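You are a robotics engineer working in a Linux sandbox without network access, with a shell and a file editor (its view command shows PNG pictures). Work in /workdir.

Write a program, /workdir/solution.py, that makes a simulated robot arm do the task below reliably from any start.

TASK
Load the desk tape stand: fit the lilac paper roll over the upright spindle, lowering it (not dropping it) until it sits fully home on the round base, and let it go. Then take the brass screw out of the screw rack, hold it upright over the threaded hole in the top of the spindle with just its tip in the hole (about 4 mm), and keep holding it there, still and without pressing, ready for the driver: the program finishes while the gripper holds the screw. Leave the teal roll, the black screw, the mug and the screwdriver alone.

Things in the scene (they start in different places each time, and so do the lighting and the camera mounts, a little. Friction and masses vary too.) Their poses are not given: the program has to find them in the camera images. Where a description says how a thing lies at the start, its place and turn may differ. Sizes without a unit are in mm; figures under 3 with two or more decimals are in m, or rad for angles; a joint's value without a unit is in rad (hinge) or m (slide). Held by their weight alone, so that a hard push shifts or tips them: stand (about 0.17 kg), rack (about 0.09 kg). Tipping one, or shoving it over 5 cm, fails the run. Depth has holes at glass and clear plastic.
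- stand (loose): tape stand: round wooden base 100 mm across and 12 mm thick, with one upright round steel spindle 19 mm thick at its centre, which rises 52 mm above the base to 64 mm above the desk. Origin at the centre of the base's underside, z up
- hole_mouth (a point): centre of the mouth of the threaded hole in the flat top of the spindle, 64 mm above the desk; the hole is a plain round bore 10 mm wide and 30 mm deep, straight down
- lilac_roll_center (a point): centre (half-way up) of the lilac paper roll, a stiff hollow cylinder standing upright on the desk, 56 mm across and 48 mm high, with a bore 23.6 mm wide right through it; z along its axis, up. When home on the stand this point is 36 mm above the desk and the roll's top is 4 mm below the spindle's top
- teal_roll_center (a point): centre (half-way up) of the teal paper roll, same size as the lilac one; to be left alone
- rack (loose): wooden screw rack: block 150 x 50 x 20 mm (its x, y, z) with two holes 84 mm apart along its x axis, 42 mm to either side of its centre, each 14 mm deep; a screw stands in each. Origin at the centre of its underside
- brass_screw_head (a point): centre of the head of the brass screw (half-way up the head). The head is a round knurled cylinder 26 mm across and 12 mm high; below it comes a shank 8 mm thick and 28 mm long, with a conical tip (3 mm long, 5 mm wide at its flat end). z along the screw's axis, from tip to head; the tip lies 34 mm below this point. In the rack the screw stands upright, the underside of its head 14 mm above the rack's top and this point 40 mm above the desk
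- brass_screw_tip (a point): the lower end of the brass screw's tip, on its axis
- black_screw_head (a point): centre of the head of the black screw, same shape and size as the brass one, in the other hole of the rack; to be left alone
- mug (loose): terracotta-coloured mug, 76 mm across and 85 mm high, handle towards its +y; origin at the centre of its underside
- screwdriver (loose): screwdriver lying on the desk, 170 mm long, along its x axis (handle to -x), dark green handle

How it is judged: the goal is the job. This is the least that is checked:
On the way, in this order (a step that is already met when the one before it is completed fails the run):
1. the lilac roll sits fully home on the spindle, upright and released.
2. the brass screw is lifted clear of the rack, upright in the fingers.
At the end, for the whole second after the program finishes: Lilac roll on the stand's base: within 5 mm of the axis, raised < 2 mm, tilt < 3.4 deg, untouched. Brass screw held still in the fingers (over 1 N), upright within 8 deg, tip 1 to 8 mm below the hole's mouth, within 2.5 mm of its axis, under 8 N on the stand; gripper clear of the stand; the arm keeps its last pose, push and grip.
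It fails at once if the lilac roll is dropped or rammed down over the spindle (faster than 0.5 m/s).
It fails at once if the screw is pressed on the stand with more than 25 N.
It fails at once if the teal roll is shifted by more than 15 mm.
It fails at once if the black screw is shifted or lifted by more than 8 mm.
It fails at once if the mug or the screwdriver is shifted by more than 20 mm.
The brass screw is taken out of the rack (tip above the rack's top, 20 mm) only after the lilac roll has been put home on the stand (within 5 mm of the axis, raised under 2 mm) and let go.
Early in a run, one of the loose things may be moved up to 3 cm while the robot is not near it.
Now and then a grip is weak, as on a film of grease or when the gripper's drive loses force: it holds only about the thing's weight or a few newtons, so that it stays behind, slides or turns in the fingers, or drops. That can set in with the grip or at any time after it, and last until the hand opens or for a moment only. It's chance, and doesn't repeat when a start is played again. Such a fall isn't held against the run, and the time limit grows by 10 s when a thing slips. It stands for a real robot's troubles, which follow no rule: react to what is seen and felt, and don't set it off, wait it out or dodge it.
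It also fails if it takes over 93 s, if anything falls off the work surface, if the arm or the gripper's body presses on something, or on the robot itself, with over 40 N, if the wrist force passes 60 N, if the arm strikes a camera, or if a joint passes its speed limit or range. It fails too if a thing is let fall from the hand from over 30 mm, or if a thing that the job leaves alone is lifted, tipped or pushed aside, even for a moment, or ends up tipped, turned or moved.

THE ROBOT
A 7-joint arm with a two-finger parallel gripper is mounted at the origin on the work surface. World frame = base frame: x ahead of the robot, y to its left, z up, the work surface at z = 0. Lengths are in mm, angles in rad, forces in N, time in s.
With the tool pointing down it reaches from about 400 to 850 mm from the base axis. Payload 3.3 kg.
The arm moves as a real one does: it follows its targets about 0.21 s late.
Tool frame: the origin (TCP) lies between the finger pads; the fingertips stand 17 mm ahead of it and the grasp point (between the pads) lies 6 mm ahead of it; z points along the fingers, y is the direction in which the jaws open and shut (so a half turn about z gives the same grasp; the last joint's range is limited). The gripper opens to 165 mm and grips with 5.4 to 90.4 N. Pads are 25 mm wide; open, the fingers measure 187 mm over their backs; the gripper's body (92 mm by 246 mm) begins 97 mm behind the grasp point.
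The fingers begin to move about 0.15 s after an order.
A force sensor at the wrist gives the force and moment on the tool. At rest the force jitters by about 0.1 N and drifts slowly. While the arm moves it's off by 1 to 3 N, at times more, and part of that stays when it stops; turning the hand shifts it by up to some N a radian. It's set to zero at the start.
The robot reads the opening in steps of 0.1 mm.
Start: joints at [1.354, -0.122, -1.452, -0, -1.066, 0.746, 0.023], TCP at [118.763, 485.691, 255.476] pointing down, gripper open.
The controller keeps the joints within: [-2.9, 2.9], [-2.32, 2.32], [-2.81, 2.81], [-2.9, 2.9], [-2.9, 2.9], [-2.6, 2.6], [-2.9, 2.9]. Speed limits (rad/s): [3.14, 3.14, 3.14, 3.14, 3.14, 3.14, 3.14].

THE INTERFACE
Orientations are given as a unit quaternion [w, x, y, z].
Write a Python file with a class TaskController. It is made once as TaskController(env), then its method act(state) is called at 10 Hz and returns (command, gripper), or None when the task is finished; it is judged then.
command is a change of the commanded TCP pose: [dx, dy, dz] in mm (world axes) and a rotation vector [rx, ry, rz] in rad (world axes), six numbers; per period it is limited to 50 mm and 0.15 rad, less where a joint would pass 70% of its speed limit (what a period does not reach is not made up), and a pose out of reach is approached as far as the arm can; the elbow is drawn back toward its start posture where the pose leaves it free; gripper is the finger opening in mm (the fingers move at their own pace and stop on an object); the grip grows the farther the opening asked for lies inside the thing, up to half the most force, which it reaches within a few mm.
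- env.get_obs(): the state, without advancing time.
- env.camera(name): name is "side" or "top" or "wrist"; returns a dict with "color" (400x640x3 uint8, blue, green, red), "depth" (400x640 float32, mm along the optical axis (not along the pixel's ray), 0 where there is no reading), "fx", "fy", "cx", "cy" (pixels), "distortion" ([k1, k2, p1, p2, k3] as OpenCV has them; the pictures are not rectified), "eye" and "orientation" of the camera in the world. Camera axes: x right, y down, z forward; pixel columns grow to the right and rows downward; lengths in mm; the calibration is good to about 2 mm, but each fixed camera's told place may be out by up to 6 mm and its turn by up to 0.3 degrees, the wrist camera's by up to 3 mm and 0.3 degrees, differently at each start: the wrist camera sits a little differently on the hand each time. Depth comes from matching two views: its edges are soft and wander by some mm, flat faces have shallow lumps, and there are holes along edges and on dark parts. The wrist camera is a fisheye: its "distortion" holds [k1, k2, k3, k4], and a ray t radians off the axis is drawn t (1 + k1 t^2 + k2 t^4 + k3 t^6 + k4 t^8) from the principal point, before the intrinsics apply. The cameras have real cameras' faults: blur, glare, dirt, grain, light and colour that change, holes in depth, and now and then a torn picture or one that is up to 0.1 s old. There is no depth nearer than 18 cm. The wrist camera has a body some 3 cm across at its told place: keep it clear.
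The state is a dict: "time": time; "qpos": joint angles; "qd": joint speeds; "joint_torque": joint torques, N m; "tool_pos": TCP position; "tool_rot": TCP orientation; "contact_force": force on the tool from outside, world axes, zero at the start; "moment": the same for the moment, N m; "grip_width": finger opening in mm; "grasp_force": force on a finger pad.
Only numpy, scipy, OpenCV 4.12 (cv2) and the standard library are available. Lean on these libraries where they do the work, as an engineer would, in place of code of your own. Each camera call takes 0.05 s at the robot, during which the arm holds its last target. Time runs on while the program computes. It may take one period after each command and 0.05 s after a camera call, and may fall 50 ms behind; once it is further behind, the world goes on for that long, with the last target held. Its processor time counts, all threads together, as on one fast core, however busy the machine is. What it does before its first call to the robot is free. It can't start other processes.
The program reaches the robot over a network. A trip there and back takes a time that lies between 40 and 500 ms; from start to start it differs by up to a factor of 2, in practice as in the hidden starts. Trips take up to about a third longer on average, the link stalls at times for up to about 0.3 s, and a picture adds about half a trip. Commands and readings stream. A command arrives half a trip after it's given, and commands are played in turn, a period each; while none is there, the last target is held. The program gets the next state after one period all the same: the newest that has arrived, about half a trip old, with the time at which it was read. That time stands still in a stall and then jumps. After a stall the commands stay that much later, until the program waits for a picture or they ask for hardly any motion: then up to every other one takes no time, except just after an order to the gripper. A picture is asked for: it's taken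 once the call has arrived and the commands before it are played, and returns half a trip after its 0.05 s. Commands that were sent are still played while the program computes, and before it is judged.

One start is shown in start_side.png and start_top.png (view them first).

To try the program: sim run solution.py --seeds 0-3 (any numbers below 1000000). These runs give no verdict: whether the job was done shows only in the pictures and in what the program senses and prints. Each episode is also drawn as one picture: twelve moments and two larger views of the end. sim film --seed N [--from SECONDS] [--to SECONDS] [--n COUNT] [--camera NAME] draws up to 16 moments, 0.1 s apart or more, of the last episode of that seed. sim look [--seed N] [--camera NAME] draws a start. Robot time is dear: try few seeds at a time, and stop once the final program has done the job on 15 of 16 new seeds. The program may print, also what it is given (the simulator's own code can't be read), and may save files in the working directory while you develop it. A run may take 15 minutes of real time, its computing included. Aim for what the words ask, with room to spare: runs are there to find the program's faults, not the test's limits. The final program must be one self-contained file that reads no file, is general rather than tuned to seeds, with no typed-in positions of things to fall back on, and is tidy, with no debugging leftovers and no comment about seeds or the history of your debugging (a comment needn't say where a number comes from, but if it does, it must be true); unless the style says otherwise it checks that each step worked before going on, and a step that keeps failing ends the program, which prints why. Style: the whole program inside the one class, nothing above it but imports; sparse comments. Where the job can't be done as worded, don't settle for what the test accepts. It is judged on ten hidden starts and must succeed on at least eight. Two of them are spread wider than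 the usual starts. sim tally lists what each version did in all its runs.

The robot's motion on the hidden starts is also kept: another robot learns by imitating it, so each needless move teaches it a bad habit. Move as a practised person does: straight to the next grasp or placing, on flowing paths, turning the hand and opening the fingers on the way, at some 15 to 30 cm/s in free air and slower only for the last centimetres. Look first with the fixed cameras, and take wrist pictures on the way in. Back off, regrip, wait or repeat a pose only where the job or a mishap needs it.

```bash
cd /workdir; ls -la; sim --help; nproc; python3 --version
```

View /workdir/start_side.png

View /workdir/start_top.png

```text
total 620
drwxr-xr-x  3 agent agent   4096 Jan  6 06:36 .
drwxr-xr-x 23 root  root    4096 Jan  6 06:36 ..
drwxr-xr-x  2 agent agent   4096 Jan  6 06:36 pics
-rw-r--r--  1 agent agent 356151 Jan  1  1970 start_side.png
-rw-r--r--  1 agent agent 262911 Jan  1  1970 start_top.png
usage: sim [-h] {run,look,film,tally} ...

positional arguments:
  {run,look,film,tally}

options:
  -h, --help            show this help message and exit
4
Python 3.13.15
```

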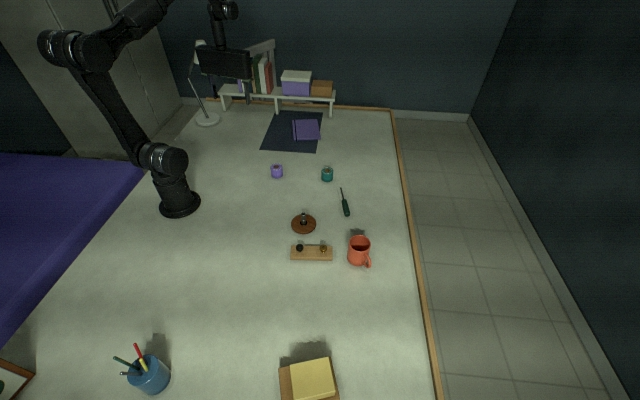

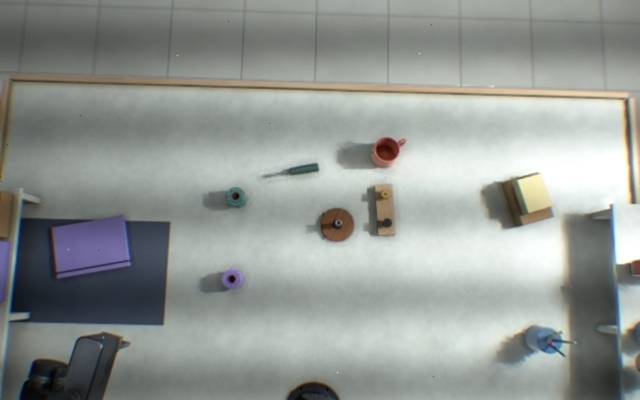

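```bash
cd /workdir; for c in run look film tally; do sim $c --help; done; ls pics; sim tally; python3 -c "import cv2, scipy, numpy; print(cv2.__version__, scipy.__version__, numpy.__version__)"; python3 -c "import matplotlib"
```

```bash
cd /workdir; sim look --seed 1; sim look --seed 2 --camera wrist; ls pics
```

```text
usage: sim run [-h] [--seeds SEEDS] [--film] program

positional arguments:
  program

options:
  -h, --help     show this help message and exit
  --seeds SEEDS
  --film
usage: sim look [-h] [--seed SEED] [--camera CAMERA]

options:
  -h, --help       show this help message and exit
  --seed SEED
  --camera CAMERA
usage: sim film [-h] [--seed SEED] [--from START] [--to STOP] [--n N]
                [--camera CAMERA]

options:
  -h, --help       show this help message and exit
  --seed SEED
  --from START
  --to STOP
  --n N
  --camera CAMERA
usage: sim tally [-h] [program]

positional arguments:
  program

options:
  -h, --help  show this help message and exit
no runs yet
4.12.0 1.16.1 2.3.5
Traceback (most recent call last):
  File "<string>", line 1, in <module>
    import matplotlib
ModuleNotFoundError: No module named 'matplotlib'
```

```text
picture: /workdir/pics/look_1.png
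picture: /workdir/pics/look_2.png
look_1.png
look_2.png
```

View /workdir/pics/look_1.png

View /workdir/pics/look_2.png

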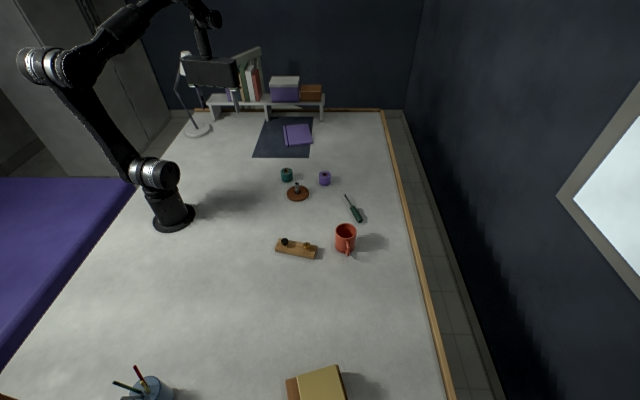

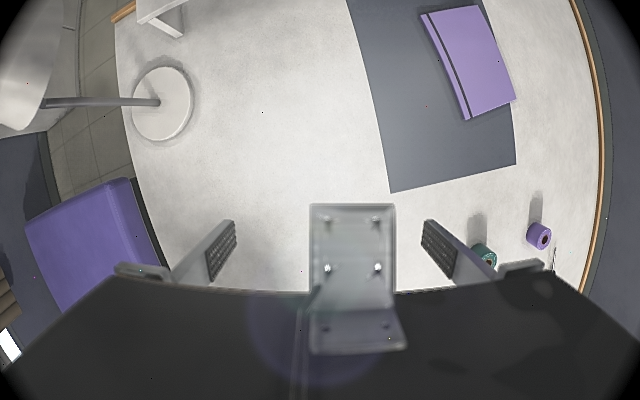

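```bash
cd /workdir; mkdir -p data; cat > grab.py <<'E'
import pickle, time, numpy as np
class TaskController:
    def __init__(s, env): s.env=env
    def act(s, st):
        d={'state':st}
        for n in ('top','side','wrist'):
            d[n]=s.env.camera(n); print(n, s.env.get_obs()['time'])
        d['top2']=s.env.camera('top')
        pickle.dump(d,open('/workdir/data/start_%d.pkl'%time.time_ns(),'wb'))
        print(st)
        for n in ('top','side','wrist'):
            print(n,{k:v for k,v in d[n].items() if k not in('color','depth')})
        return None
E
sim run grab.py --seeds 0-7 | cut -c1-900 | head -80; ls data pics
```

```text
seed 0: ran (3.17 s)
  peaks (forces smoothed over 0.04 s; joint_speed as a share of its limit): {'wrist_N': 0.09, 'joint_speed': 0.0}
  printed:
    top 0.3417
    side 0.7833
    wrist 1.225
    {'time': 0.0, 'qpos': array([ 1.35386752e+00, -1.20113820e-01, -1.45447925e+00,  3.89042423e-05,
           -1.06710638e+00,  7.43845229e-01,  2.32302768e-02]), 'qd': array([-0.0012326 ,  0.00035554, -0.00152757,  0.00012009,  0.00076442,
            0.00256354,  0.00029874]), 'joint_torque': array([  1.9650843 , -22.51385433,  26.56964598,  -1.640642  ,
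             2.48639461,   0.09605319,   0.02706909]), 'tool_pos': array([118.77197701, 485.04302736, 252.90468357]), 'tool_rot': array([-0.00144993, -0.61731237,  0.78671594, -0.00116867]), 'contact_force': array([0., 0., 0.]), 'moment': array([-0.00209853, -0.00135741, -0.00315653]), 'grasp_force': 0.0, 'grip_width': 165.186}
    top {'fx': 539.6, 'fy': 539.6, 'cx': 319.5, 'cy': 199.5, 'distortion': array([0., 0., 0., 0., 0.]), 'eye': array([3.61067018e+02, 4.70095181e-01, 1.56534789e+03]), 'orientation': array([ 0.0568814 , -0.70221713,  0.70732186, -0.05789122])}
    side {'fx': 291.3, 'fy': 291.3, 'cx': 319.65555555555557, 'cy': 205.48888888888888, 'distortion': array([0., 0., 0., 0., 0.]), 'eye': array([ 652.9252061 , -824.20824502,  849.51248029]), 'orientation': array([-0.39480668,  0.91825198,  0.02929084, -0.00911264])}
    wrist {'fx': 265.145, 'fy': 265.475, 'cx': 315.96, 'cy': 198.75, 'distortion': array([-1.84e-02, -1.22e-03, -1.33e-03,  4.00e-05]), 'eye': array([128.27364249, 570.08478161, 444.77129692]), 'orientation': array([ 0.12938853,  0.98424988, -0.11943739, -0.01566835])}
seed 1: ran (3.63 s)
  peaks (forces smoothed over 0.04 s; joint_speed as a share of its limit): {'wrist_N': 0.09, 'joint_speed': 0.0}
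  printed:
    top 0.3917
    side 0.9667
    wrist 1.5417
    {'time': 0.0, 'qpos': array([ 1.35387084e+00, -1.20110781e-01, -1.45448387e+00,  3.56037377e-05,
           -1.06710544e+00,  7.43854000e-01,  2.32237230e-02]), 'qd': array([-0.00103928,  0.00084649,  0.00099462,  0.00126374,  0.00093036,
            0.00156008,  0.00067748]), 'joint_torque': array([  1.96903049, -22.48449098,  26.58376202,  -1.60568821,
             2.51255111,   0.10733077,   0.02660933]), 'tool_pos': array([118.7709494 , 485.03889128, 252.90081795]), 'tool_rot': array([-0.0014549 , -0.61731594,  0.78671312, -0.00117483]), 'contact_force': array([0., 0., 0.]), 'moment': array([ 0.00311489, -0.00712673,  0.00210852]), 'grasp_force': 0.0, 'grip_width': 165.186}
    top {'fx': 539.6, 'fy': 539.6, 'cx': 319.5, 'cy': 199.5, 'distortion': array([0., 0., 0., 0., 0.]), 'eye': array([ 343.56099596,   11.04264344, 1586.40728469]), 'orientation': array([ 0.06084589, -0.69738219,  0.71172504, -0.0583381 ])}
    side {'fx': 291.3, 'fy': 291.3, 'cx': 319.65555555555557, 'cy': 205.48888888888888, 'distortion': array([0., 0., 0., 0., 0.]), 'eye': array([ 652.49190275, -809.87933799,  863.93082727]), 'orientation': array([-0.38904978,  0.9209788 ,  0.01278371, -0.01658009])}
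    wrist {'fx': 265.145, 'fy': 265.475, 'cx': 315.96, 'cy': 198.75, 'distortion': array([-1.84e-02, -1.22e-03, -1.33e-03,  4.00e-05]), 'eye': array([128.27369976, 570.084757  , 444.76964642]), 'orientation': array([ 0.12938848,  0.98424986, -0.11943755, -0.01566844])}
seed 2: ran (3.1 s)
  peaks (forces smoothed over 0.04 s; joint_speed as a share of its limit): {'wrist_N': 0.09, 'joint_speed': 0.0}
  printed:
    top 0.3083
    side 0.7833
    wrist 1.2417
    {'time': 0.0, 'qpos': array([ 1.35387530e+00, -1.20110668e-01, -1.45448174e+00,  3.85950360e-05,
           -1.06710905e+00,  7.43856660e-01,  2.32259327e-02]), 'qd': array([ 0.00091347,  0.00137395,  0.00035952, -0.00084368,  0.00076716,
            0.00088554,  0.00026883]), 'joint_torque': array([ 1.96455458e+00, -2.25114432e+01,  2.65398762e+01, -1.64096229e+00,
            2.49443901e+00,  9.80460361e-02, -4.69202823e-03]), 'tool_pos': array([118.76702252, 485.03791923, 252.90153631]), 'tool_rot': array([-0.00145746, -0.6173171 ,  0.7867122 , -0.00117506]), 'contact_force': array([0., 0., 0.]), 'moment': array([ 0.00078448,  0.00409266, -0.00222902]), 'grasp_force': 0.0, 'grip_width': 165.186}
    top {'fx': 539.6, 'fy': 539.6, 'cx': 319.5, 'cy': 199.5, 'distortion': array([0., 0., 0., 0., 0.]), 'eye': array([ 354.99039112,   27.99795036, 1591.71668595]), 'orientation': array([-0.05169029,  0.71031752, -0.69889492,  0.06574971])}
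    side {'fx': 291.3, 'fy': 291.3, 'cx': 319.65555555555557, 'cy': 205.48888888888888, 'distortion': array([0., 0., 0., 0., 0.]), 'eye': array([ 648.76534642, -805.9480934 ,  885.68747517]), 'orientation': array([-0.37700631,  0.92587896,  0.02448477, -0.00385885])}
    wrist {'fx': 265.145, 'fy': 265.475, 'cx': 315.96, 'cy': 198.75, 'distortion': array([-1.84e-02, -1.22e-03, -1.33e-03,  4.00e-05]), 'eye': array([128.27312682, 570.08720155, 444.76723587]), 'orientation': array([ 0.12938822,  0.9842499 , -0.11943749, -0.01566842])}
seed 3: ran (4.34 s)
  peaks (forces smoothed over 0.04 s; joint_speed as a share of its limit): {'wrist_N': 0.09, 'joint_speed': 0.0}
  printed:
    top 0.5167
    side 1.2833
    wrist 2.0417
    {'time': 0.0, 'qpos': array([ 1.35387209e+00, -1.20111264e-01, -1.45448505e+00,  3.82182200e-05,
           -1.06710098e+00,  7.43852253e-01,  2.32269783e-02]), 'qd': array([ 2.23415942e-04,  1.63485996e-03, -6.93606264e-04, -5.35875831e-04,
            1.26688364e-04, -2.47755722e-04,  9.64359488e-05]), 'joint_torque': array([  1.99436604, -22.49890404,  26.55520644,  -1.66777845,
             2.49367562,   0.11508927,   0.03273759]), 'tool_pos': array([118.76963943, 485.04151571, 252.90076602]), 'tool_rot': array([-0.00145358, -0.6173154 ,  0.78671355, -0.0011721 ]), 'contact_force': array([0., 0., 0.]), 'moment': array([-0.0020731 , -0.00288198, -0.00440705]), 'grasp_force': 0.0, 'grip_width': 165.186}
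    top {'fx': 539.6, 'fy': 539.6, 'cx': 319.5, 'cy': 199.5, 'distortion': array([0., 0., 0., 0., 0.]), 'eye': array([ 368.02010974,   11.19969803, 1592.6270202 ]), 'orientation': array([-0.05225387,  0.71335136, -0.69716757,  0.04854637])}
    side {'fx': 291.3, 'fy': 291.3, 'cx': 319.65555555555557, 'cy': 205.48888888888888, 'distortion': array([0., 0., 0., 0., 0.]), 'eye': array([ 632.47164301, -800.35389799,  850.20803251]), 'orientation': array([-0.3891357 ,  0.92077851,  0.02627712, -0.00706068])}
    wrist {'fx': 265.145, 'fy': 265.475, 'cx': 315.96, 'cy': 198.75, 'distortion': array([-1.84e-02, -1.22e-03, -1.33e-03,  4.00e-05]), 'eye': array([128.27350545, 570.08572398, 444.77039758]), 'orientation': array([ 0.12938831,  0.98424992, -0.11943729, -0.01566836])}
seed 4: ran (4.13 s)
  peaks (forces smoothed over 0.04 s; joint_speed as a share of its limit): {'wrist_N': 0.09, 'joint_speed': 0.0}
  printed:
    top 0.4583
    side 1.175
    wrist 1.8917
    {'time': 0.0, 'qpos': array([ 1.35387162e+00, -1.20110641e-01, -1.45448267e+00,  4.08769416e-05,
           -1.06710475e+00,  7.43852027e-01,  2.32197828e-02]), 'qd': array([-2.92837447e-04,  3.15985328e-04, -1.03963216e-03,  4.31875493e-04,
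            6.33710706e-04,  2.91796483e-04,  9.30083199e-05]), 'joint_torque': array([ 1.97509213e+00, -2.25352071e+01,  2.65444761e+01, -1.63557739e+00,
            2.48031786e+00,  1.36702298e-01, -1.18052978e-02]), 'tool_pos': array([118.76848103, 485.04095075, 252.90135027]), 'tool_rot': array([-0.00145509, -0.61731829,  0.78671128, -0.00117167]), 'contact_force': array([0., 0., 0.]), 'moment': array([ 0.00818573, -0.00587933,  0.00879053]), 'grasp_force': 0.0, 'grip_width': 165.186}
    top {'fx': 539.6, 'fy': 539.6, 'cx': 319.5, 'cy': 199.5, 'distortion': array([0., 0., 0., 0., 0.]), 'eye': array([ 344.61706604,   -2.06025984, 1589.79614767]), 'orientation': array([-0.0638251 ,  0.70842069, -0.70064058,  0.05629619])}
    side {'fx': 291.3, 'fy': 291.3, 'cx': 319.65555555555557, 'cy': 205.48888888888888, 'distortion': array([0., 0., 0., 0., 0.]), 'eye': array([ 668.12510336, -837.02246273,  878.47362883]), 'orientation': array([-0.39129707,  0.91871031,  0.04936981, -0.02050816])}
    wrist {'fx': 265.145, 'fy': 265.475, 'cx': 315.96, 'cy': 198.75, 'distortion': array([-1.84e-02, -1.22e-03, -1.33e-03,  4.00e-05]), 'eye': array([128.27362814, 570.08401825, 444.76965185]), 'orientation': array([ 0.12938811,  0.98424995, -0.11943725, -0.01566841])}
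seed 5: ran (3.48 s)
  peaks (forces smoothed over 0.04 s; joint_speed as a share of its limit): {'wrist_N': 0.09, 'joint_speed': 0.0}
  printed:
    top 0.375
    side 0.9083
    wrist 1.4667
    {'time': 0.0, 'qpos': array([ 1.35387233e+00, -1.20114157e-01, -1.45448354e+00,  3.31617019e-05,
           -1.06710412e+00,  7.43847860e-01,  2.32187786e-02]), 'qd': array([-5.59029966e-04, -2.68808278e-04, -3.07150135e-05,  9.94858781e-05,
            7.09403521e-04, -1.11072030e-03, -6.73462417e-04]), 'joint_torque': array([  1.98733951, -22.54233897,  26.5713881 ,  -1.68129423,
             2.47501918,   0.09075369,   0.03905183]), 'tool_pos': array([118.77195269, 485.04161485, 252.9028462 ]), 'tool_rot': array([-0.00144983, -0.61731825,  0.78671132, -0.00117219]), 'contact_force': array([0., 0., 0.]), 'moment': array([-0.00069179,  0.0018517 ,  0.00296829]), 'grasp_force': 0.0, 'grip_width': 165.186}
    top {'fx': 539.6, 'fy': 539.6, 'cx': 319.5, 'cy': 199.5, 'distortion': array([0., 0., 0., 0., 0.]), 'eye': array([ 353.51428348,   22.88574195, 1577.46900612]), 'orientation': array([ 0.05165336, -0.69949379,  0.71015737, -0.06096624])}
    side {'fx': 291.3, 'fy': 291.3, 'cx': 319.65555555555557, 'cy': 205.48888888888888, 'distortion': array([0., 0., 0., 0., 0.]), 'eye': array([ 635.51702901, -813.19033372,  869.37590287]), 'orientation': array([-0.39409857,  0.91889767,  0.01057313, -0.01419882])}
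    wrist {'fx': 265.145, 'fy': 265.475, 'cx': 315.96, 'cy': 198.75, 'distortion': array([-1.84e-02, -1.22e-03, -1.33e-03,  4.00e-05]), 'eye': array([128.27326405, 570.08723674, 444.76846336]), 'orientation': array([ 0.12938826,  0.98424992, -0.11943737, -0.01566819])}
seed 6: ran (3.61 s)
  peaks (forces smoothed over 0.04 s; joint_speed as a share of its limit): {'wrist_N': 0.09, 'joint_speed': 0.0}
data:
start_1799217453326960619.pkl
start_1799217454500808927.pkl
start_1799217455426144246.pkl
start_1799217456900107554.pkl
start_1799217463958027406.pkl
start_1799217464084444197.pkl
start_1799217466751336969.pkl
start_1799217468443786437.pkl

pics:
look_1.png
look_2.png
```

```bash
cd /workdir; cat > v.py <<'E'
import pickle,glob,cv2,numpy as np
from scipy.spatial.transform import Rotation as R
fs=sorted(glob.glob('data/start_*'))
D=[pickle.load(open(f,'rb')) for f in fs]
t=[d['top']['color'] for d in D]
cv2.imwrite('pics/a.png',np.vstack([np.hstack(t[i:i+2]) for i in (0,2,4,6)]))
d=D[0]
def dv(z,lo,hi): 
    o=cv2.applyColorMap(np.clip((z-lo)/(hi-lo)*255,0,255).astype('u1'),cv2.COLORMAP_TURBO); o[z==0]=0; return o
def cloud(c):
    v,u=np.mgrid[:400,:640]; z=c['depth']
    p=np.dstack([(u-c['cx'])/c['fx']*z,(v-c['cy'])/c['fy']*z,z])
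    return p@R.from_quat(c['orientation'],scalar_first=True).as_matrix().T+c['eye']
rows=[]
for n in('top','side'):
    h=cloud(d[n])[...,2]; o=dv(h+1000,980,1100); o[d[n]['depth']==0]=0
    rows.append(np.hstack([d[n]['color'],o]))
rows.append(np.hstack([d['wrist']['color'],dv(d['wrist']['depth'],150,600)]))
cv2.imwrite('pics/b.png',np.vstack(rows))
s=d['state']; Rt=R.from_quat(s['tool_rot'],scalar_first=True); w=d['wrist']
print(Rt.inv().apply(w['eye']-s['tool_pos'])); print((Rt.inv()*R.from_quat(w['orientation'],scalar_first=True)).as_matrix()); print(Rt.as_matrix())
E
python3 v.py
```

View /workdir/pics/a.png

View /workdir/pics/b.png

```text
[ -84.15077271   10.98500295 -192.18264821]
[[ 1.37046095e-03  9.66986288e-01  2.54824727e-01]
 [-9.99999061e-01  1.32770358e-03  3.39796342e-04]
 [-9.75329855e-06 -2.54824954e-01  9.66987199e-01]]
[[-2.37834944e-01 -9.71305220e-01 -8.42431159e-04]
 [-9.71298369e-01  2.37836431e-01 -3.64830093e-03]
 [ 3.74397456e-03 -4.94414385e-05 -9.99992990e-01]]
```

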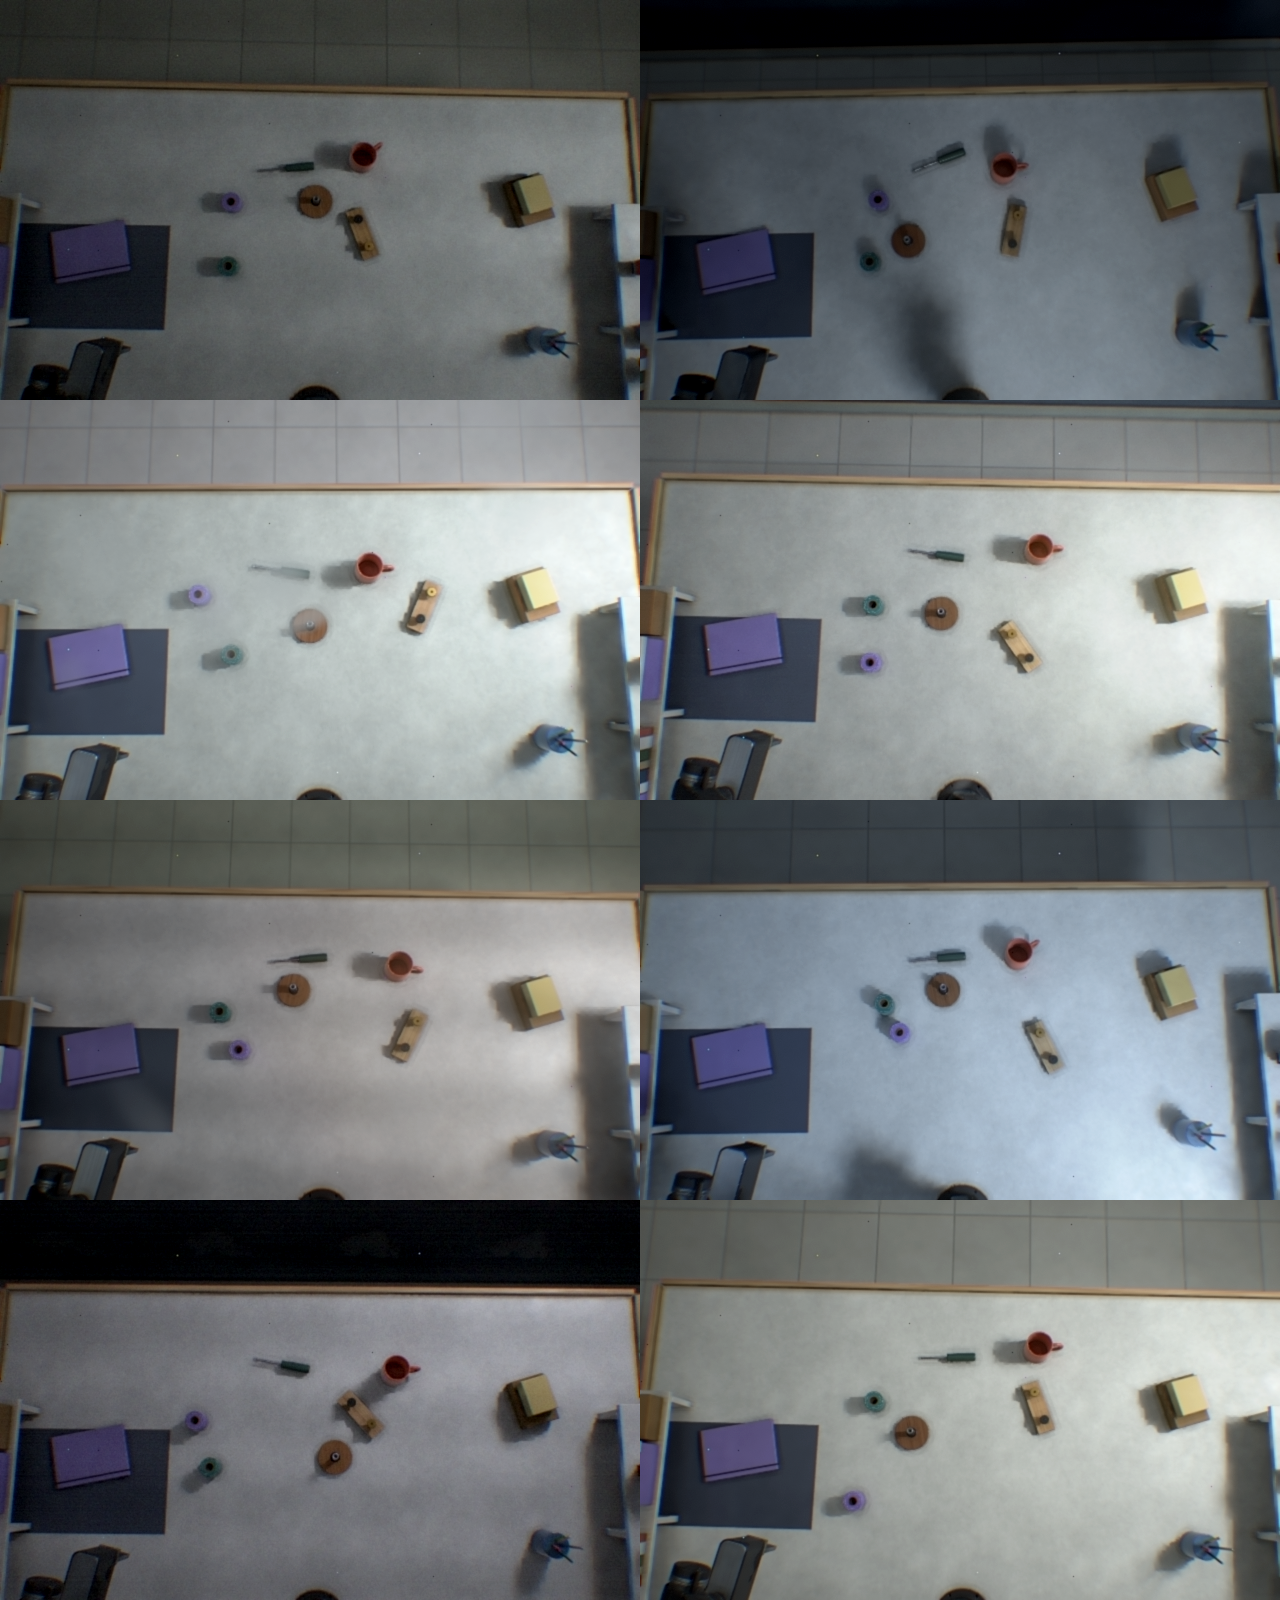

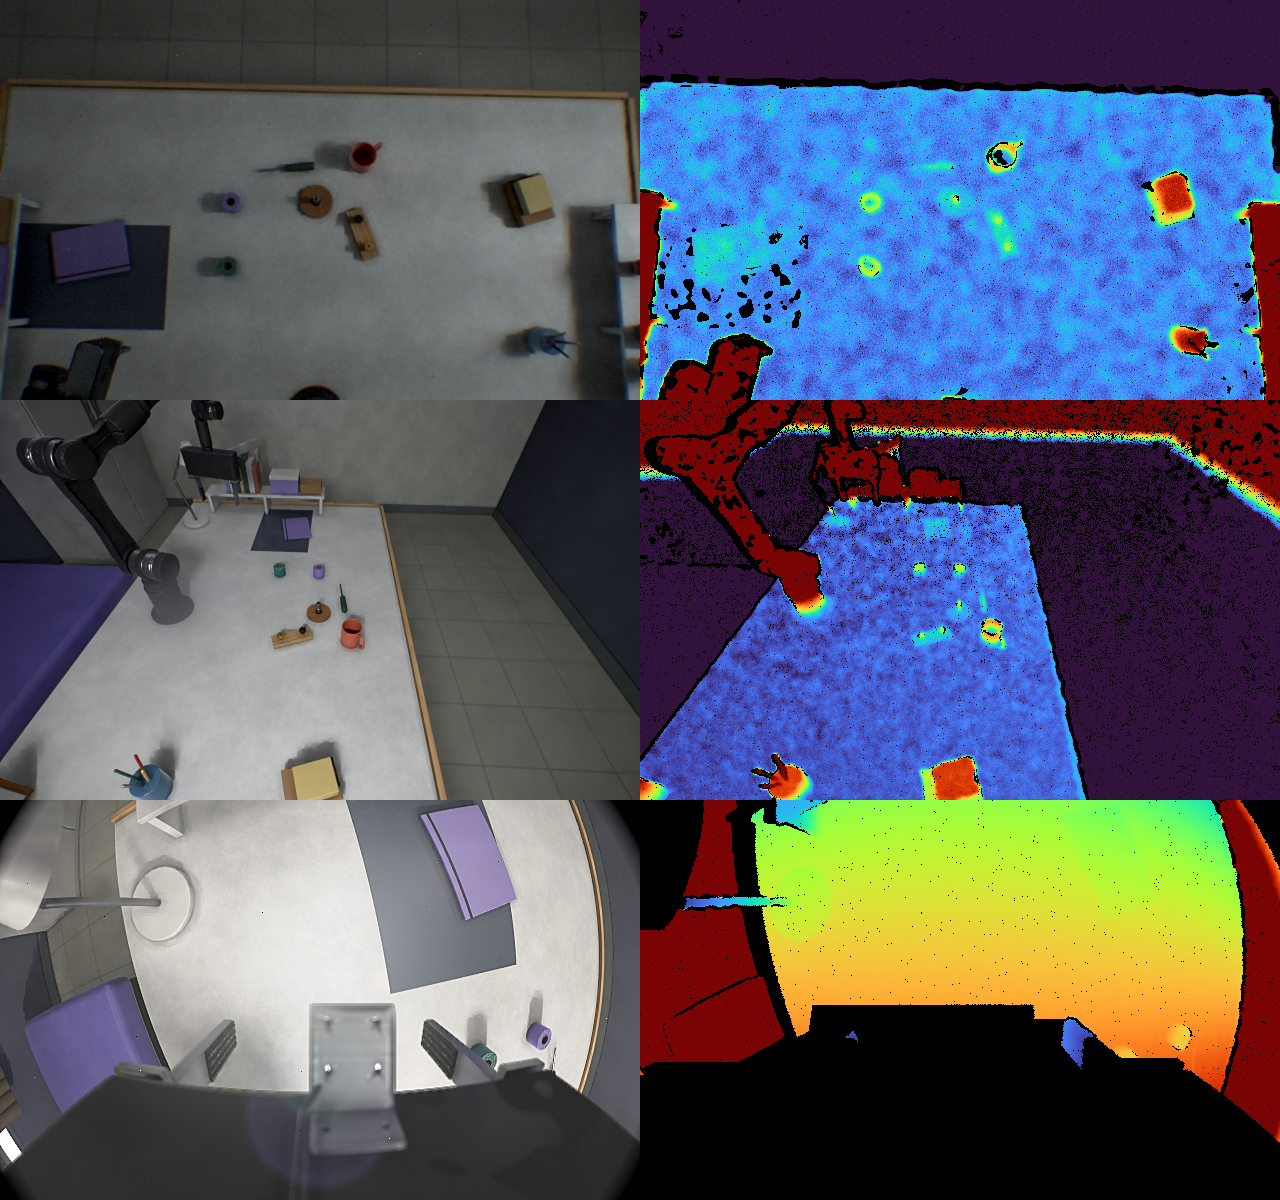

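```bash
cd /workdir; cat > v2.py <<'E'
import pickle,glob,cv2,numpy as np
from scipy.spatial.transform import Rotation as R
fs=sorted(glob.glob('data/start_*'))
D=[pickle.load(open(f,'rb')) for f in fs]
def ortho(c,z,res=1.5):
    X,Y=np.meshgrid(np.arange(800,350,-res),np.arange(450,-450,-res),indexing='ij')
    p=(np.dstack([X,Y,0*X+z])-c['eye'])@R.from_quat(c['orientation'],scalar_first=True).as_matrix()
    u=(p[...,0]/p[...,2]*c['fx']+c['cx']).astype('f4');v=(p[...,1]/p[...,2]*c['fy']+c['cy']).astype('f4')
    o=cv2.remap(c['color'],u,v,cv2.INTER_CUBIC).astype('f4')
    return np.clip(o/np.median(o.reshape(-1,3),0)*170,0,255).astype('u1')
rows=[np.hstack([ortho(d['top'],30),ortho(d['side'],30)]) for d in D]
cv2.imwrite('pics/a.png',np.vstack(rows[:4]));cv2.imwrite('pics/c.png',np.vstack(rows[4:]))
t=[cv2.resize(d['wrist']['color'][180:320,170:500],None,fx=2.4,fy=2.4,interpolation=cv2.INTER_CUBIC) for d in D]
cv2.imwrite('pics/b.png',np.vstack([np.hstack(t[i:i+2]) for i in (0,2,4,6)]))
E
python3 v2.py
```

View /workdir/pics/a.png

View /workdir/pics/b.png

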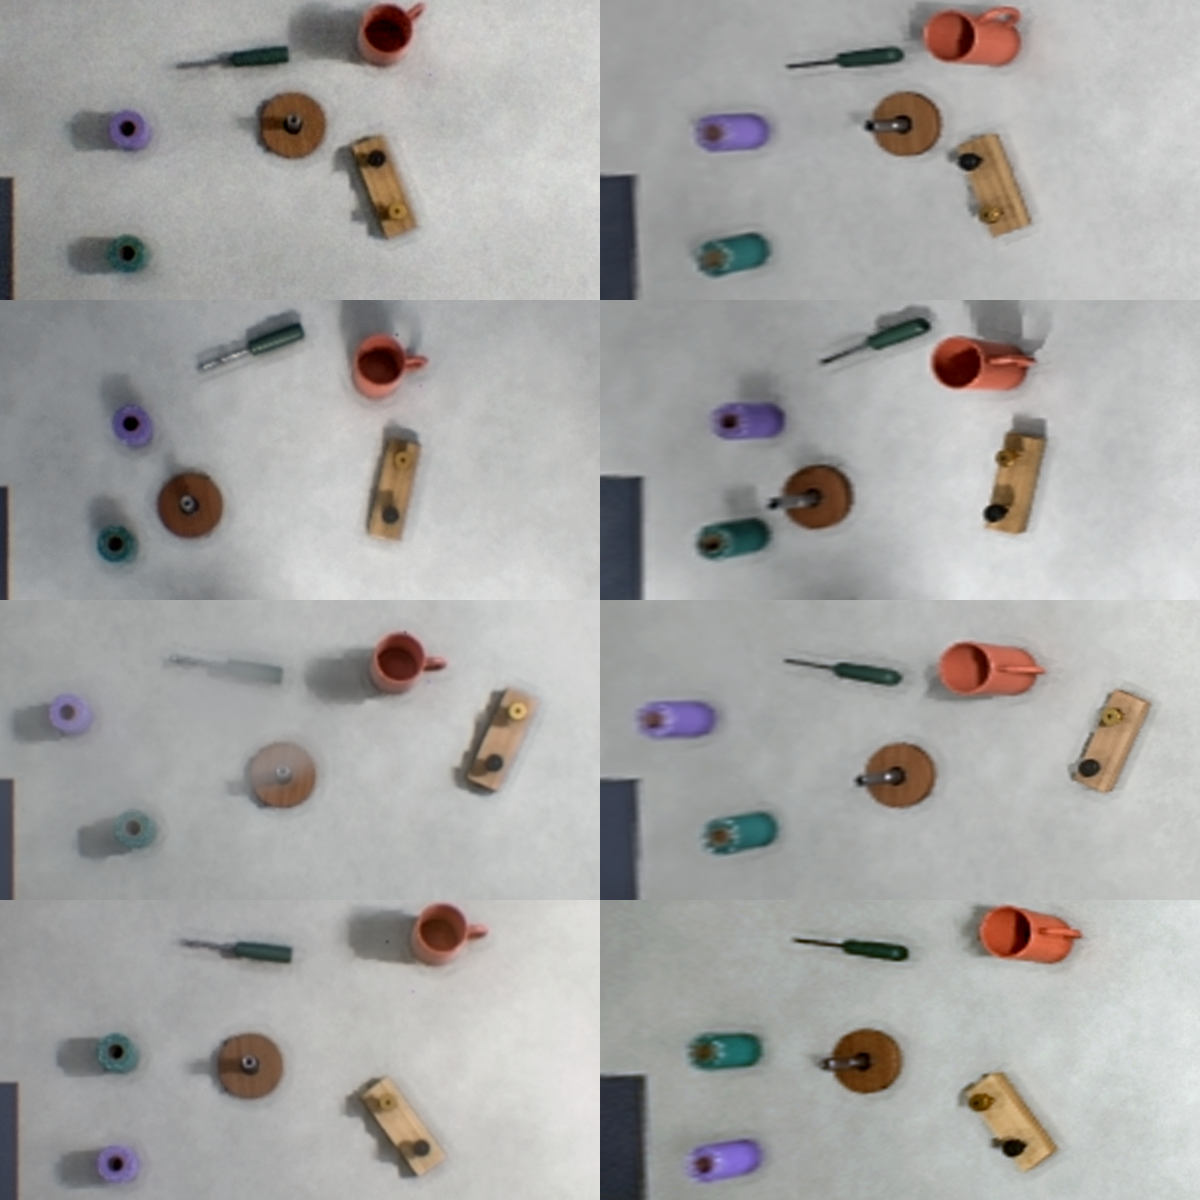

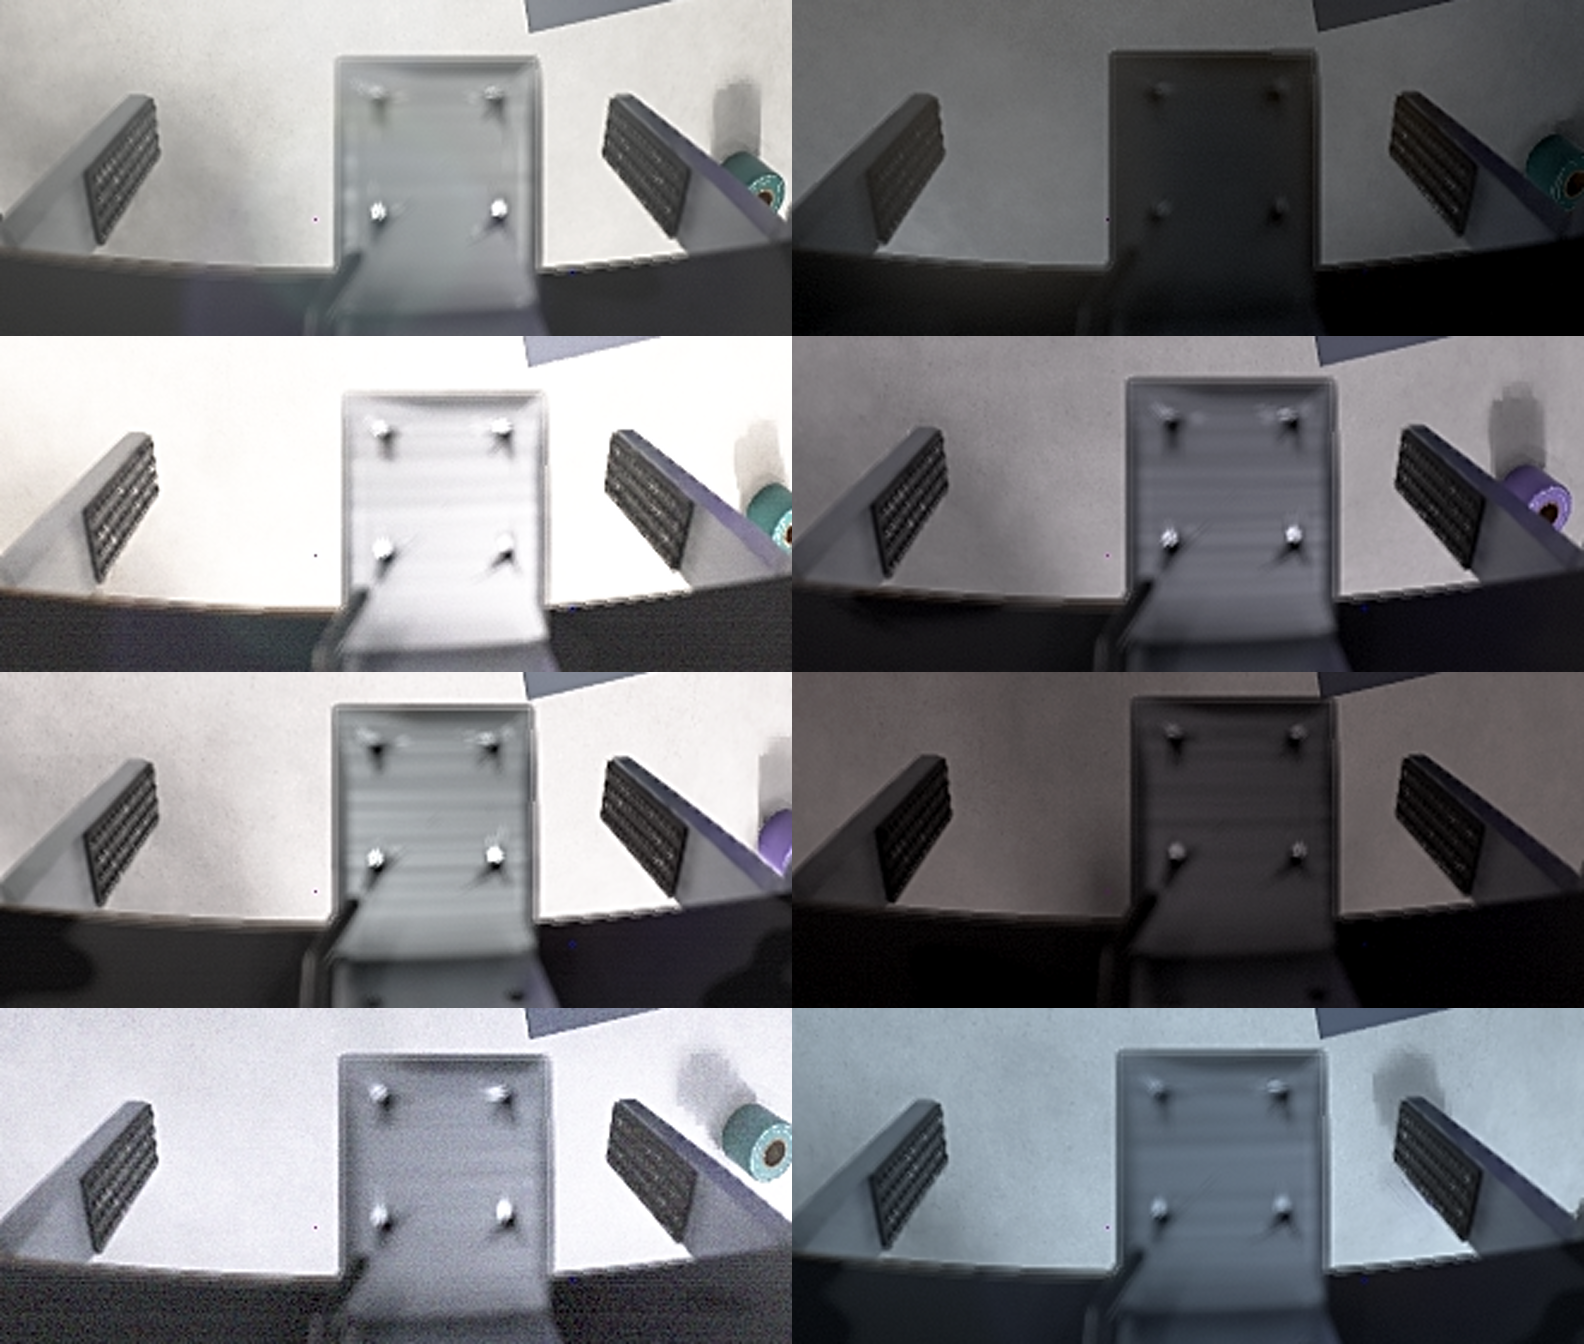

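```bash
cd /workdir; cat > coarse.py <<'E'
import cv2, numpy as np
from scipy.spatial.transform import Rotation
class C:
    CELL=3.0
    def __init__(self):
        self.grid=np.dstack(np.meshgrid(np.arange(150,950,self.CELL),np.arange(-650,650,self.CELL),indexing='ij'))
    @staticmethod
    def rot(q): return Rotation.from_quat(q,scalar_first=True)
    def project(self,cam,pts):
        p=(pts-cam['eye'])@self.rot(cam['orientation']).as_matrix()
        return p[...,:2]/p[...,2:]*[cam['fx'],cam['fy']]+[cam['cx'],cam['cy']]
    def plan(self,cam,img,z,inter=cv2.INTER_LINEAR):
        uv=self.project(cam,np.dstack([self.grid,np.full(self.grid.shape[:2],z)])).astype('f4')
        return cv2.remap(img,uv,None,inter)
    def balance(self,cam):
        img=cv2.GaussianBlur(cam['color'],(0,0),0.8)
        p=self.plan(cam,img[...,:],0)[60:220:3,100:330:3].reshape(-1,3)
        return img.astype('f4')/np.median(p,0).astype('f4')
    @staticmethod
    def tint(img,hue,width):
        h,s,v=cv2.split(cv2.cvtColor(img,cv2.COLOR_BGR2HSV))
        off=np.abs((h-hue+180)%360-180)
        return np.clip(2-off/width*1.0,0,1)*np.clip((s-.07)/.1,0,1)*np.clip(v/.1-1,0,1)
    def match(self,m,inner,outer):
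        return cv2.filter2D(m,-1,(inner/inner.sum()-outer/outer.sum()).astype('f4'))
    def survey(self,cams):
        imgs=[self.balance(c) for c in cams]
        def layer(hue,w,z): return np.mean([self.plan(c,self.tint(i,hue,w),z) for c,i in zip(cams,imgs)],0)
        k=np.arange(-30,31)*self.CELL; x,y=np.meshgrid(k,k,indexing='ij'); r=np.hypot(x,y)
        def peak(s):
            i=np.unravel_index(s.argmax(),s.shape); return self.grid[i],s[i]
        top=cams[0]; v,u=np.mgrid[:400,:640]; d=top['depth']
        ray=np.dstack([(u-top['cx'])/top['fx'],(v-top['cy'])/top['fy'],0*u+1])@self.rot(top['orientation']).as_matrix()[2]
        h=np.where(d>0,top['eye'][2]+ray*d,0).astype('f4')
        H=cv2.GaussianBlur(self.plan(top,h,30),(0,0),1); H-=np.median(H[60:220,100:330])
        tall=cv2.blur((H>55).astype('f4'),(25,25))
        out={}
        out['roll']=peak(self.match(layer(260,20,30),(r<27)&(r>10),(r>38)&(r<55))-2*tall)
        out['stand']=peak(self.match(layer(22,9,10),(r<48)&(r>15),(r>54)&(r<66))-2*tall)
        wood=layer(35,9,18); best=(None,-9,0)
        for a in np.arange(0,np.pi,np.pi/30):
            p=np.abs(x*np.cos(a)+y*np.sin(a)); q=np.abs(-x*np.sin(a)+y*np.cos(a))
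            c=peak(self.match(wood,(p<74)&(q<24),((p>79)|(q>29))&(p<88)&(q<40))-2*tall)
            if c[1]>best[1]: best=c+(a,)
        out['rack']=best
        ends=best[0]+np.outer([42,-42],[np.cos(best[2]),np.sin(best[2])])
        ys=[]
        for e in ends:
            pts=np.c_[x[r<10]+e[0],y[r<10]+e[1],np.full((r<10).sum(),43)]
            t=0
            for c,i in zip(cams,imgs):
                px=cv2.remap(i,self.project(c,pts)[None].astype('f4'),None,1)[0].mean(0); t+=px[2]-px[0]
            ys.append(t)
        out['screw']=(ends[np.argmax(ys)],max(ys)-min(ys))
        self.H=H
        return out
if __name__=='__main__':
    import glob,pickle,time
    c=C(); T=[]
    for f in sorted(glob.glob('data/start_*')):
        d=pickle.load(open(f,'rb')); t=time.process_time(); o=c.survey([d['top'],d['side']]); print(round(time.process_time()-t,2),{k:(v[0].round(),round(float(v[1]),2)) for k,v in o.items()})
        im=d['top']['color'].copy()
        for k,z in (('roll',48),('stand',12),('rack',20),('screw',46)):
            cv2.drawMarker(im,tuple(c.project(d['top'],np.r_[o[k][0],z]).round().astype(int)),(0,255,0),0,7)
        T.append(cv2.resize(im[110:330,150:480],None,fx=1.5,fy=1.5))
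    cv2.imwrite('pics/a.png',np.vstack([np.hstack(T[i:i+2]) for i in (0,2,4,6)]))
E
python3 coarse.py
```

View /workdir/pics/a.png

```text
1.0 {'roll': (array([606., 256.]), 0.74), 'stand': (array([615.,  10.]), 0.9), 'rack': (array([ 522., -125.]), 0.67), 'screw': (array([ 482., -138.]), 0.69)}
0.93 {'roll': (array([615., 253.]), 0.84), 'stand': (array([498., 160.]), 0.78), 'rack': (array([ 522., -143.]), 0.58), 'screw': (array([ 563., -152.]), 0.44)}
0.93 {'roll': (array([627., 343.]), 0.75), 'stand': (array([537.,  22.]), 0.82), 'rack': (array([ 591., -302.]), 0.66), 'screw': (array([ 629., -319.]), 0.7)}
0.92 {'roll': (array([405., 277.]), 0.76), 'stand': (array([555.,  73.]), 0.9), 'rack': (array([ 462., -149.]), 0.62), 'screw': (array([ 496., -124.]), 0.55)}
0.96 {'roll': (array([465., 247.]), 0.72), 'stand': (array([645.,  94.]), 0.85), 'rack': (array([ 516., -242.]), 0.59), 'screw': (array([ 554., -259.]), 0.27)}
1.02 {'roll': (array([510., 172.]), 0.79), 'stand': (array([636.,  46.]), 0.92), 'rack': (array([ 465., -245.]), 0.78), 'screw': (array([ 503., -228.]), 0.69)}
1.04 {'roll': (array([552., 349.]), 0.76), 'stand': (array([456., -50.]), 0.88), 'rack': (array([ 579., -122.]), 0.67), 'screw': (array([ 548., -150.]), 0.47)}
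1.06 {'roll': (array([315., 310.]), 0.77), 'stand': (array([510., 157.]), 0.9), 'rack': (array([ 594., -203.]), 0.72), 'screw': (array([ 634., -190.]), 0.53)}
```

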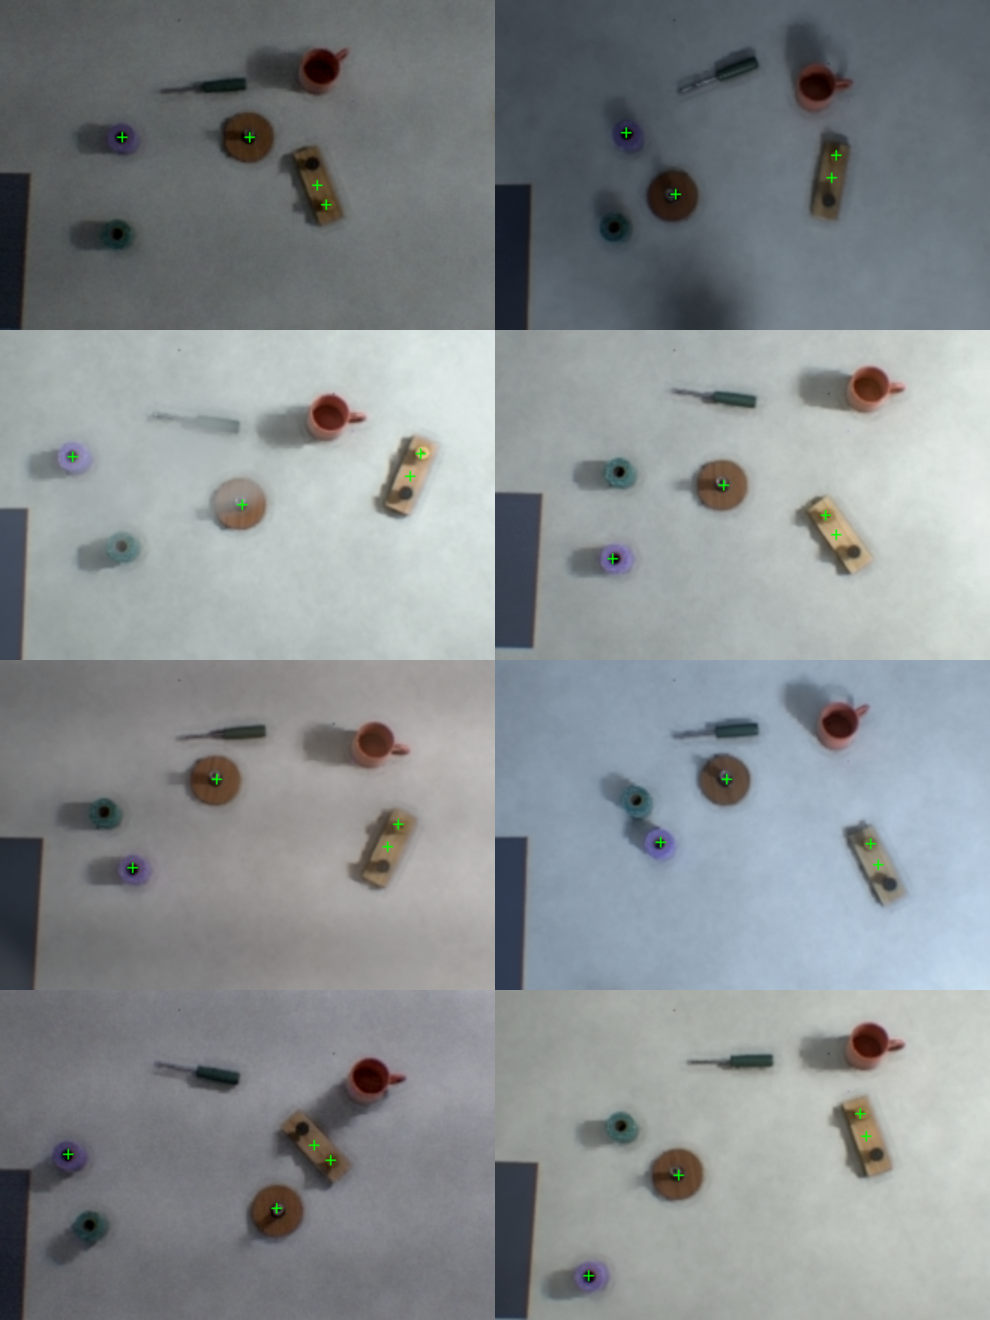

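```bash
cd /workdir; python3 - <<'E'
src=open('coarse.py').read().split("if __name__")[0]
src+='''
import pickle,time
class TaskController(C):
    def __init__(s,env):
        C.__init__(s); cv2.setNumThreads(1); s.env=env; s.log=[]; s.pics=[]; s.g=s.run(); s.grip=165.
    def act(s,st):
        s.st=st
        try: c=next(s.g)
        except StopIteration:
            pickle.dump((s.log,s.pics,s.o),open('/workdir/data/exp_%d.pkl'%time.time_ns(),'wb')); return None
        s.log.append((st,s.p.copy(),s.yaw,s.grip)); return c,s.grip
    def R(s,y): return Rotation.from_euler('xz',[np.pi,y])
    def step(s,p,y):
        r=s.R(y); c=np.r_[p-s.p,(r*s.r.inv()).as_rotvec()]; s.p=np.array(p,float); s.r=r; s.yaw=y; return c
    def move(s,p,y,v=220):
        p0,y0=s.p.copy(),s.yaw; n=int(max(np.linalg.norm(p-p0)/v*15,abs(y-y0)*14,4))
        for i in range(1,n+1):
            t=i/n; t=t*t*(3-2*t); yield s.step(p0+(p-p0)*t,y0+(y-y0)*t)
    def wait(s,n):
        for i in range(n): yield np.zeros(6)
    def pic(s,tag,n=6):
        yield from s.wait(n)
        c=s.env.camera('wrist'); s.pics.append((tag,c,s.env.get_obs()))
    def run(s):
        s.p=s.st['tool_pos'].copy(); s.r=s.rot(s.st['tool_rot']); m=s.r.as_matrix(); s.yaw=np.arctan2(m[1,0],m[0,0])
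        s.o=o=s.survey([s.env.camera('top'),s.env.camera('side')])
        def at(k,y,off,z): return np.r_[o[k][0]+off*np.array([np.cos(y),np.sin(y)]),z]
        az=lambda k: np.arctan2(o[k][0][1],o[k][0][0])-np.pi
        yield from s.pic('start',0)
        s.grip=80; y=az('roll')
        yield from s.move(at('roll',y,45,135),y); yield from s.pic('roll',0); yield from s.pic('roll',4)
        y=az('screw'); s.grip=50
        yield from s.move(at('screw',y,35,125),y); yield from s.pic('screw')
        for dy,off,z,g in ((0,40,140,50),(1.3,40,140,80),(-1.3,40,140,110),(0,40,260,140)):
            y=az('stand')+dy; s.grip=g
            yield from s.move(at('stand',y,off,z),y); yield from s.pic('stand')
        y=az('roll'); s.grip=85
        yield from s.move(at('roll',y,0,120),y); yield from s.move(at('roll',y,0,42),y,120); yield from s.pic('pre')
        s.grip=50; yield from s.pic('grip',12)
        yield from s.move(at('roll',y,0,130),y); yield from s.pic('lift')
        y=az('stand'); yield from s.move(at('stand',y,40,135),y); yield from s.pic('held')
'''
open('exp.py','w').write(src)
E
sim run exp.py --seeds 0-1; ls data pics
```

```text
seed 0: ran (38.67 s, 0.59 s of it while the program computed)
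  peaks (forces smoothed over 0.04 s; joint_speed as a share of its limit): {'wrist_N': 5.63, 'joint_speed': 0.36}
seed 1: ran (36.22 s, 0.7 s of it while the program computed)
  peaks (forces smoothed over 0.04 s; joint_speed as a share of its limit): {'wrist_N': 41.05, 'joint_speed': 0.37}
seed 0 drawn, picture: /workdir/pics/film_10_0.png
seed 1 drawn, picture: /workdir/pics/film_10_1.png
2 run
data:
exp_1799217691759181680.pkl
exp_1799217693926831874.pkl
start_1799217453326960619.pkl
start_1799217454500808927.pkl
start_1799217455426144246.pkl
start_1799217456900107554.pkl
start_1799217463958027406.pkl
start_1799217464084444197.pkl
start_1799217466751336969.pkl
start_1799217468443786437.pkl

pics:
a.png
b.png
c.png
film_10_0.png
film_10_1.png
look_1.png
look_2.png
```

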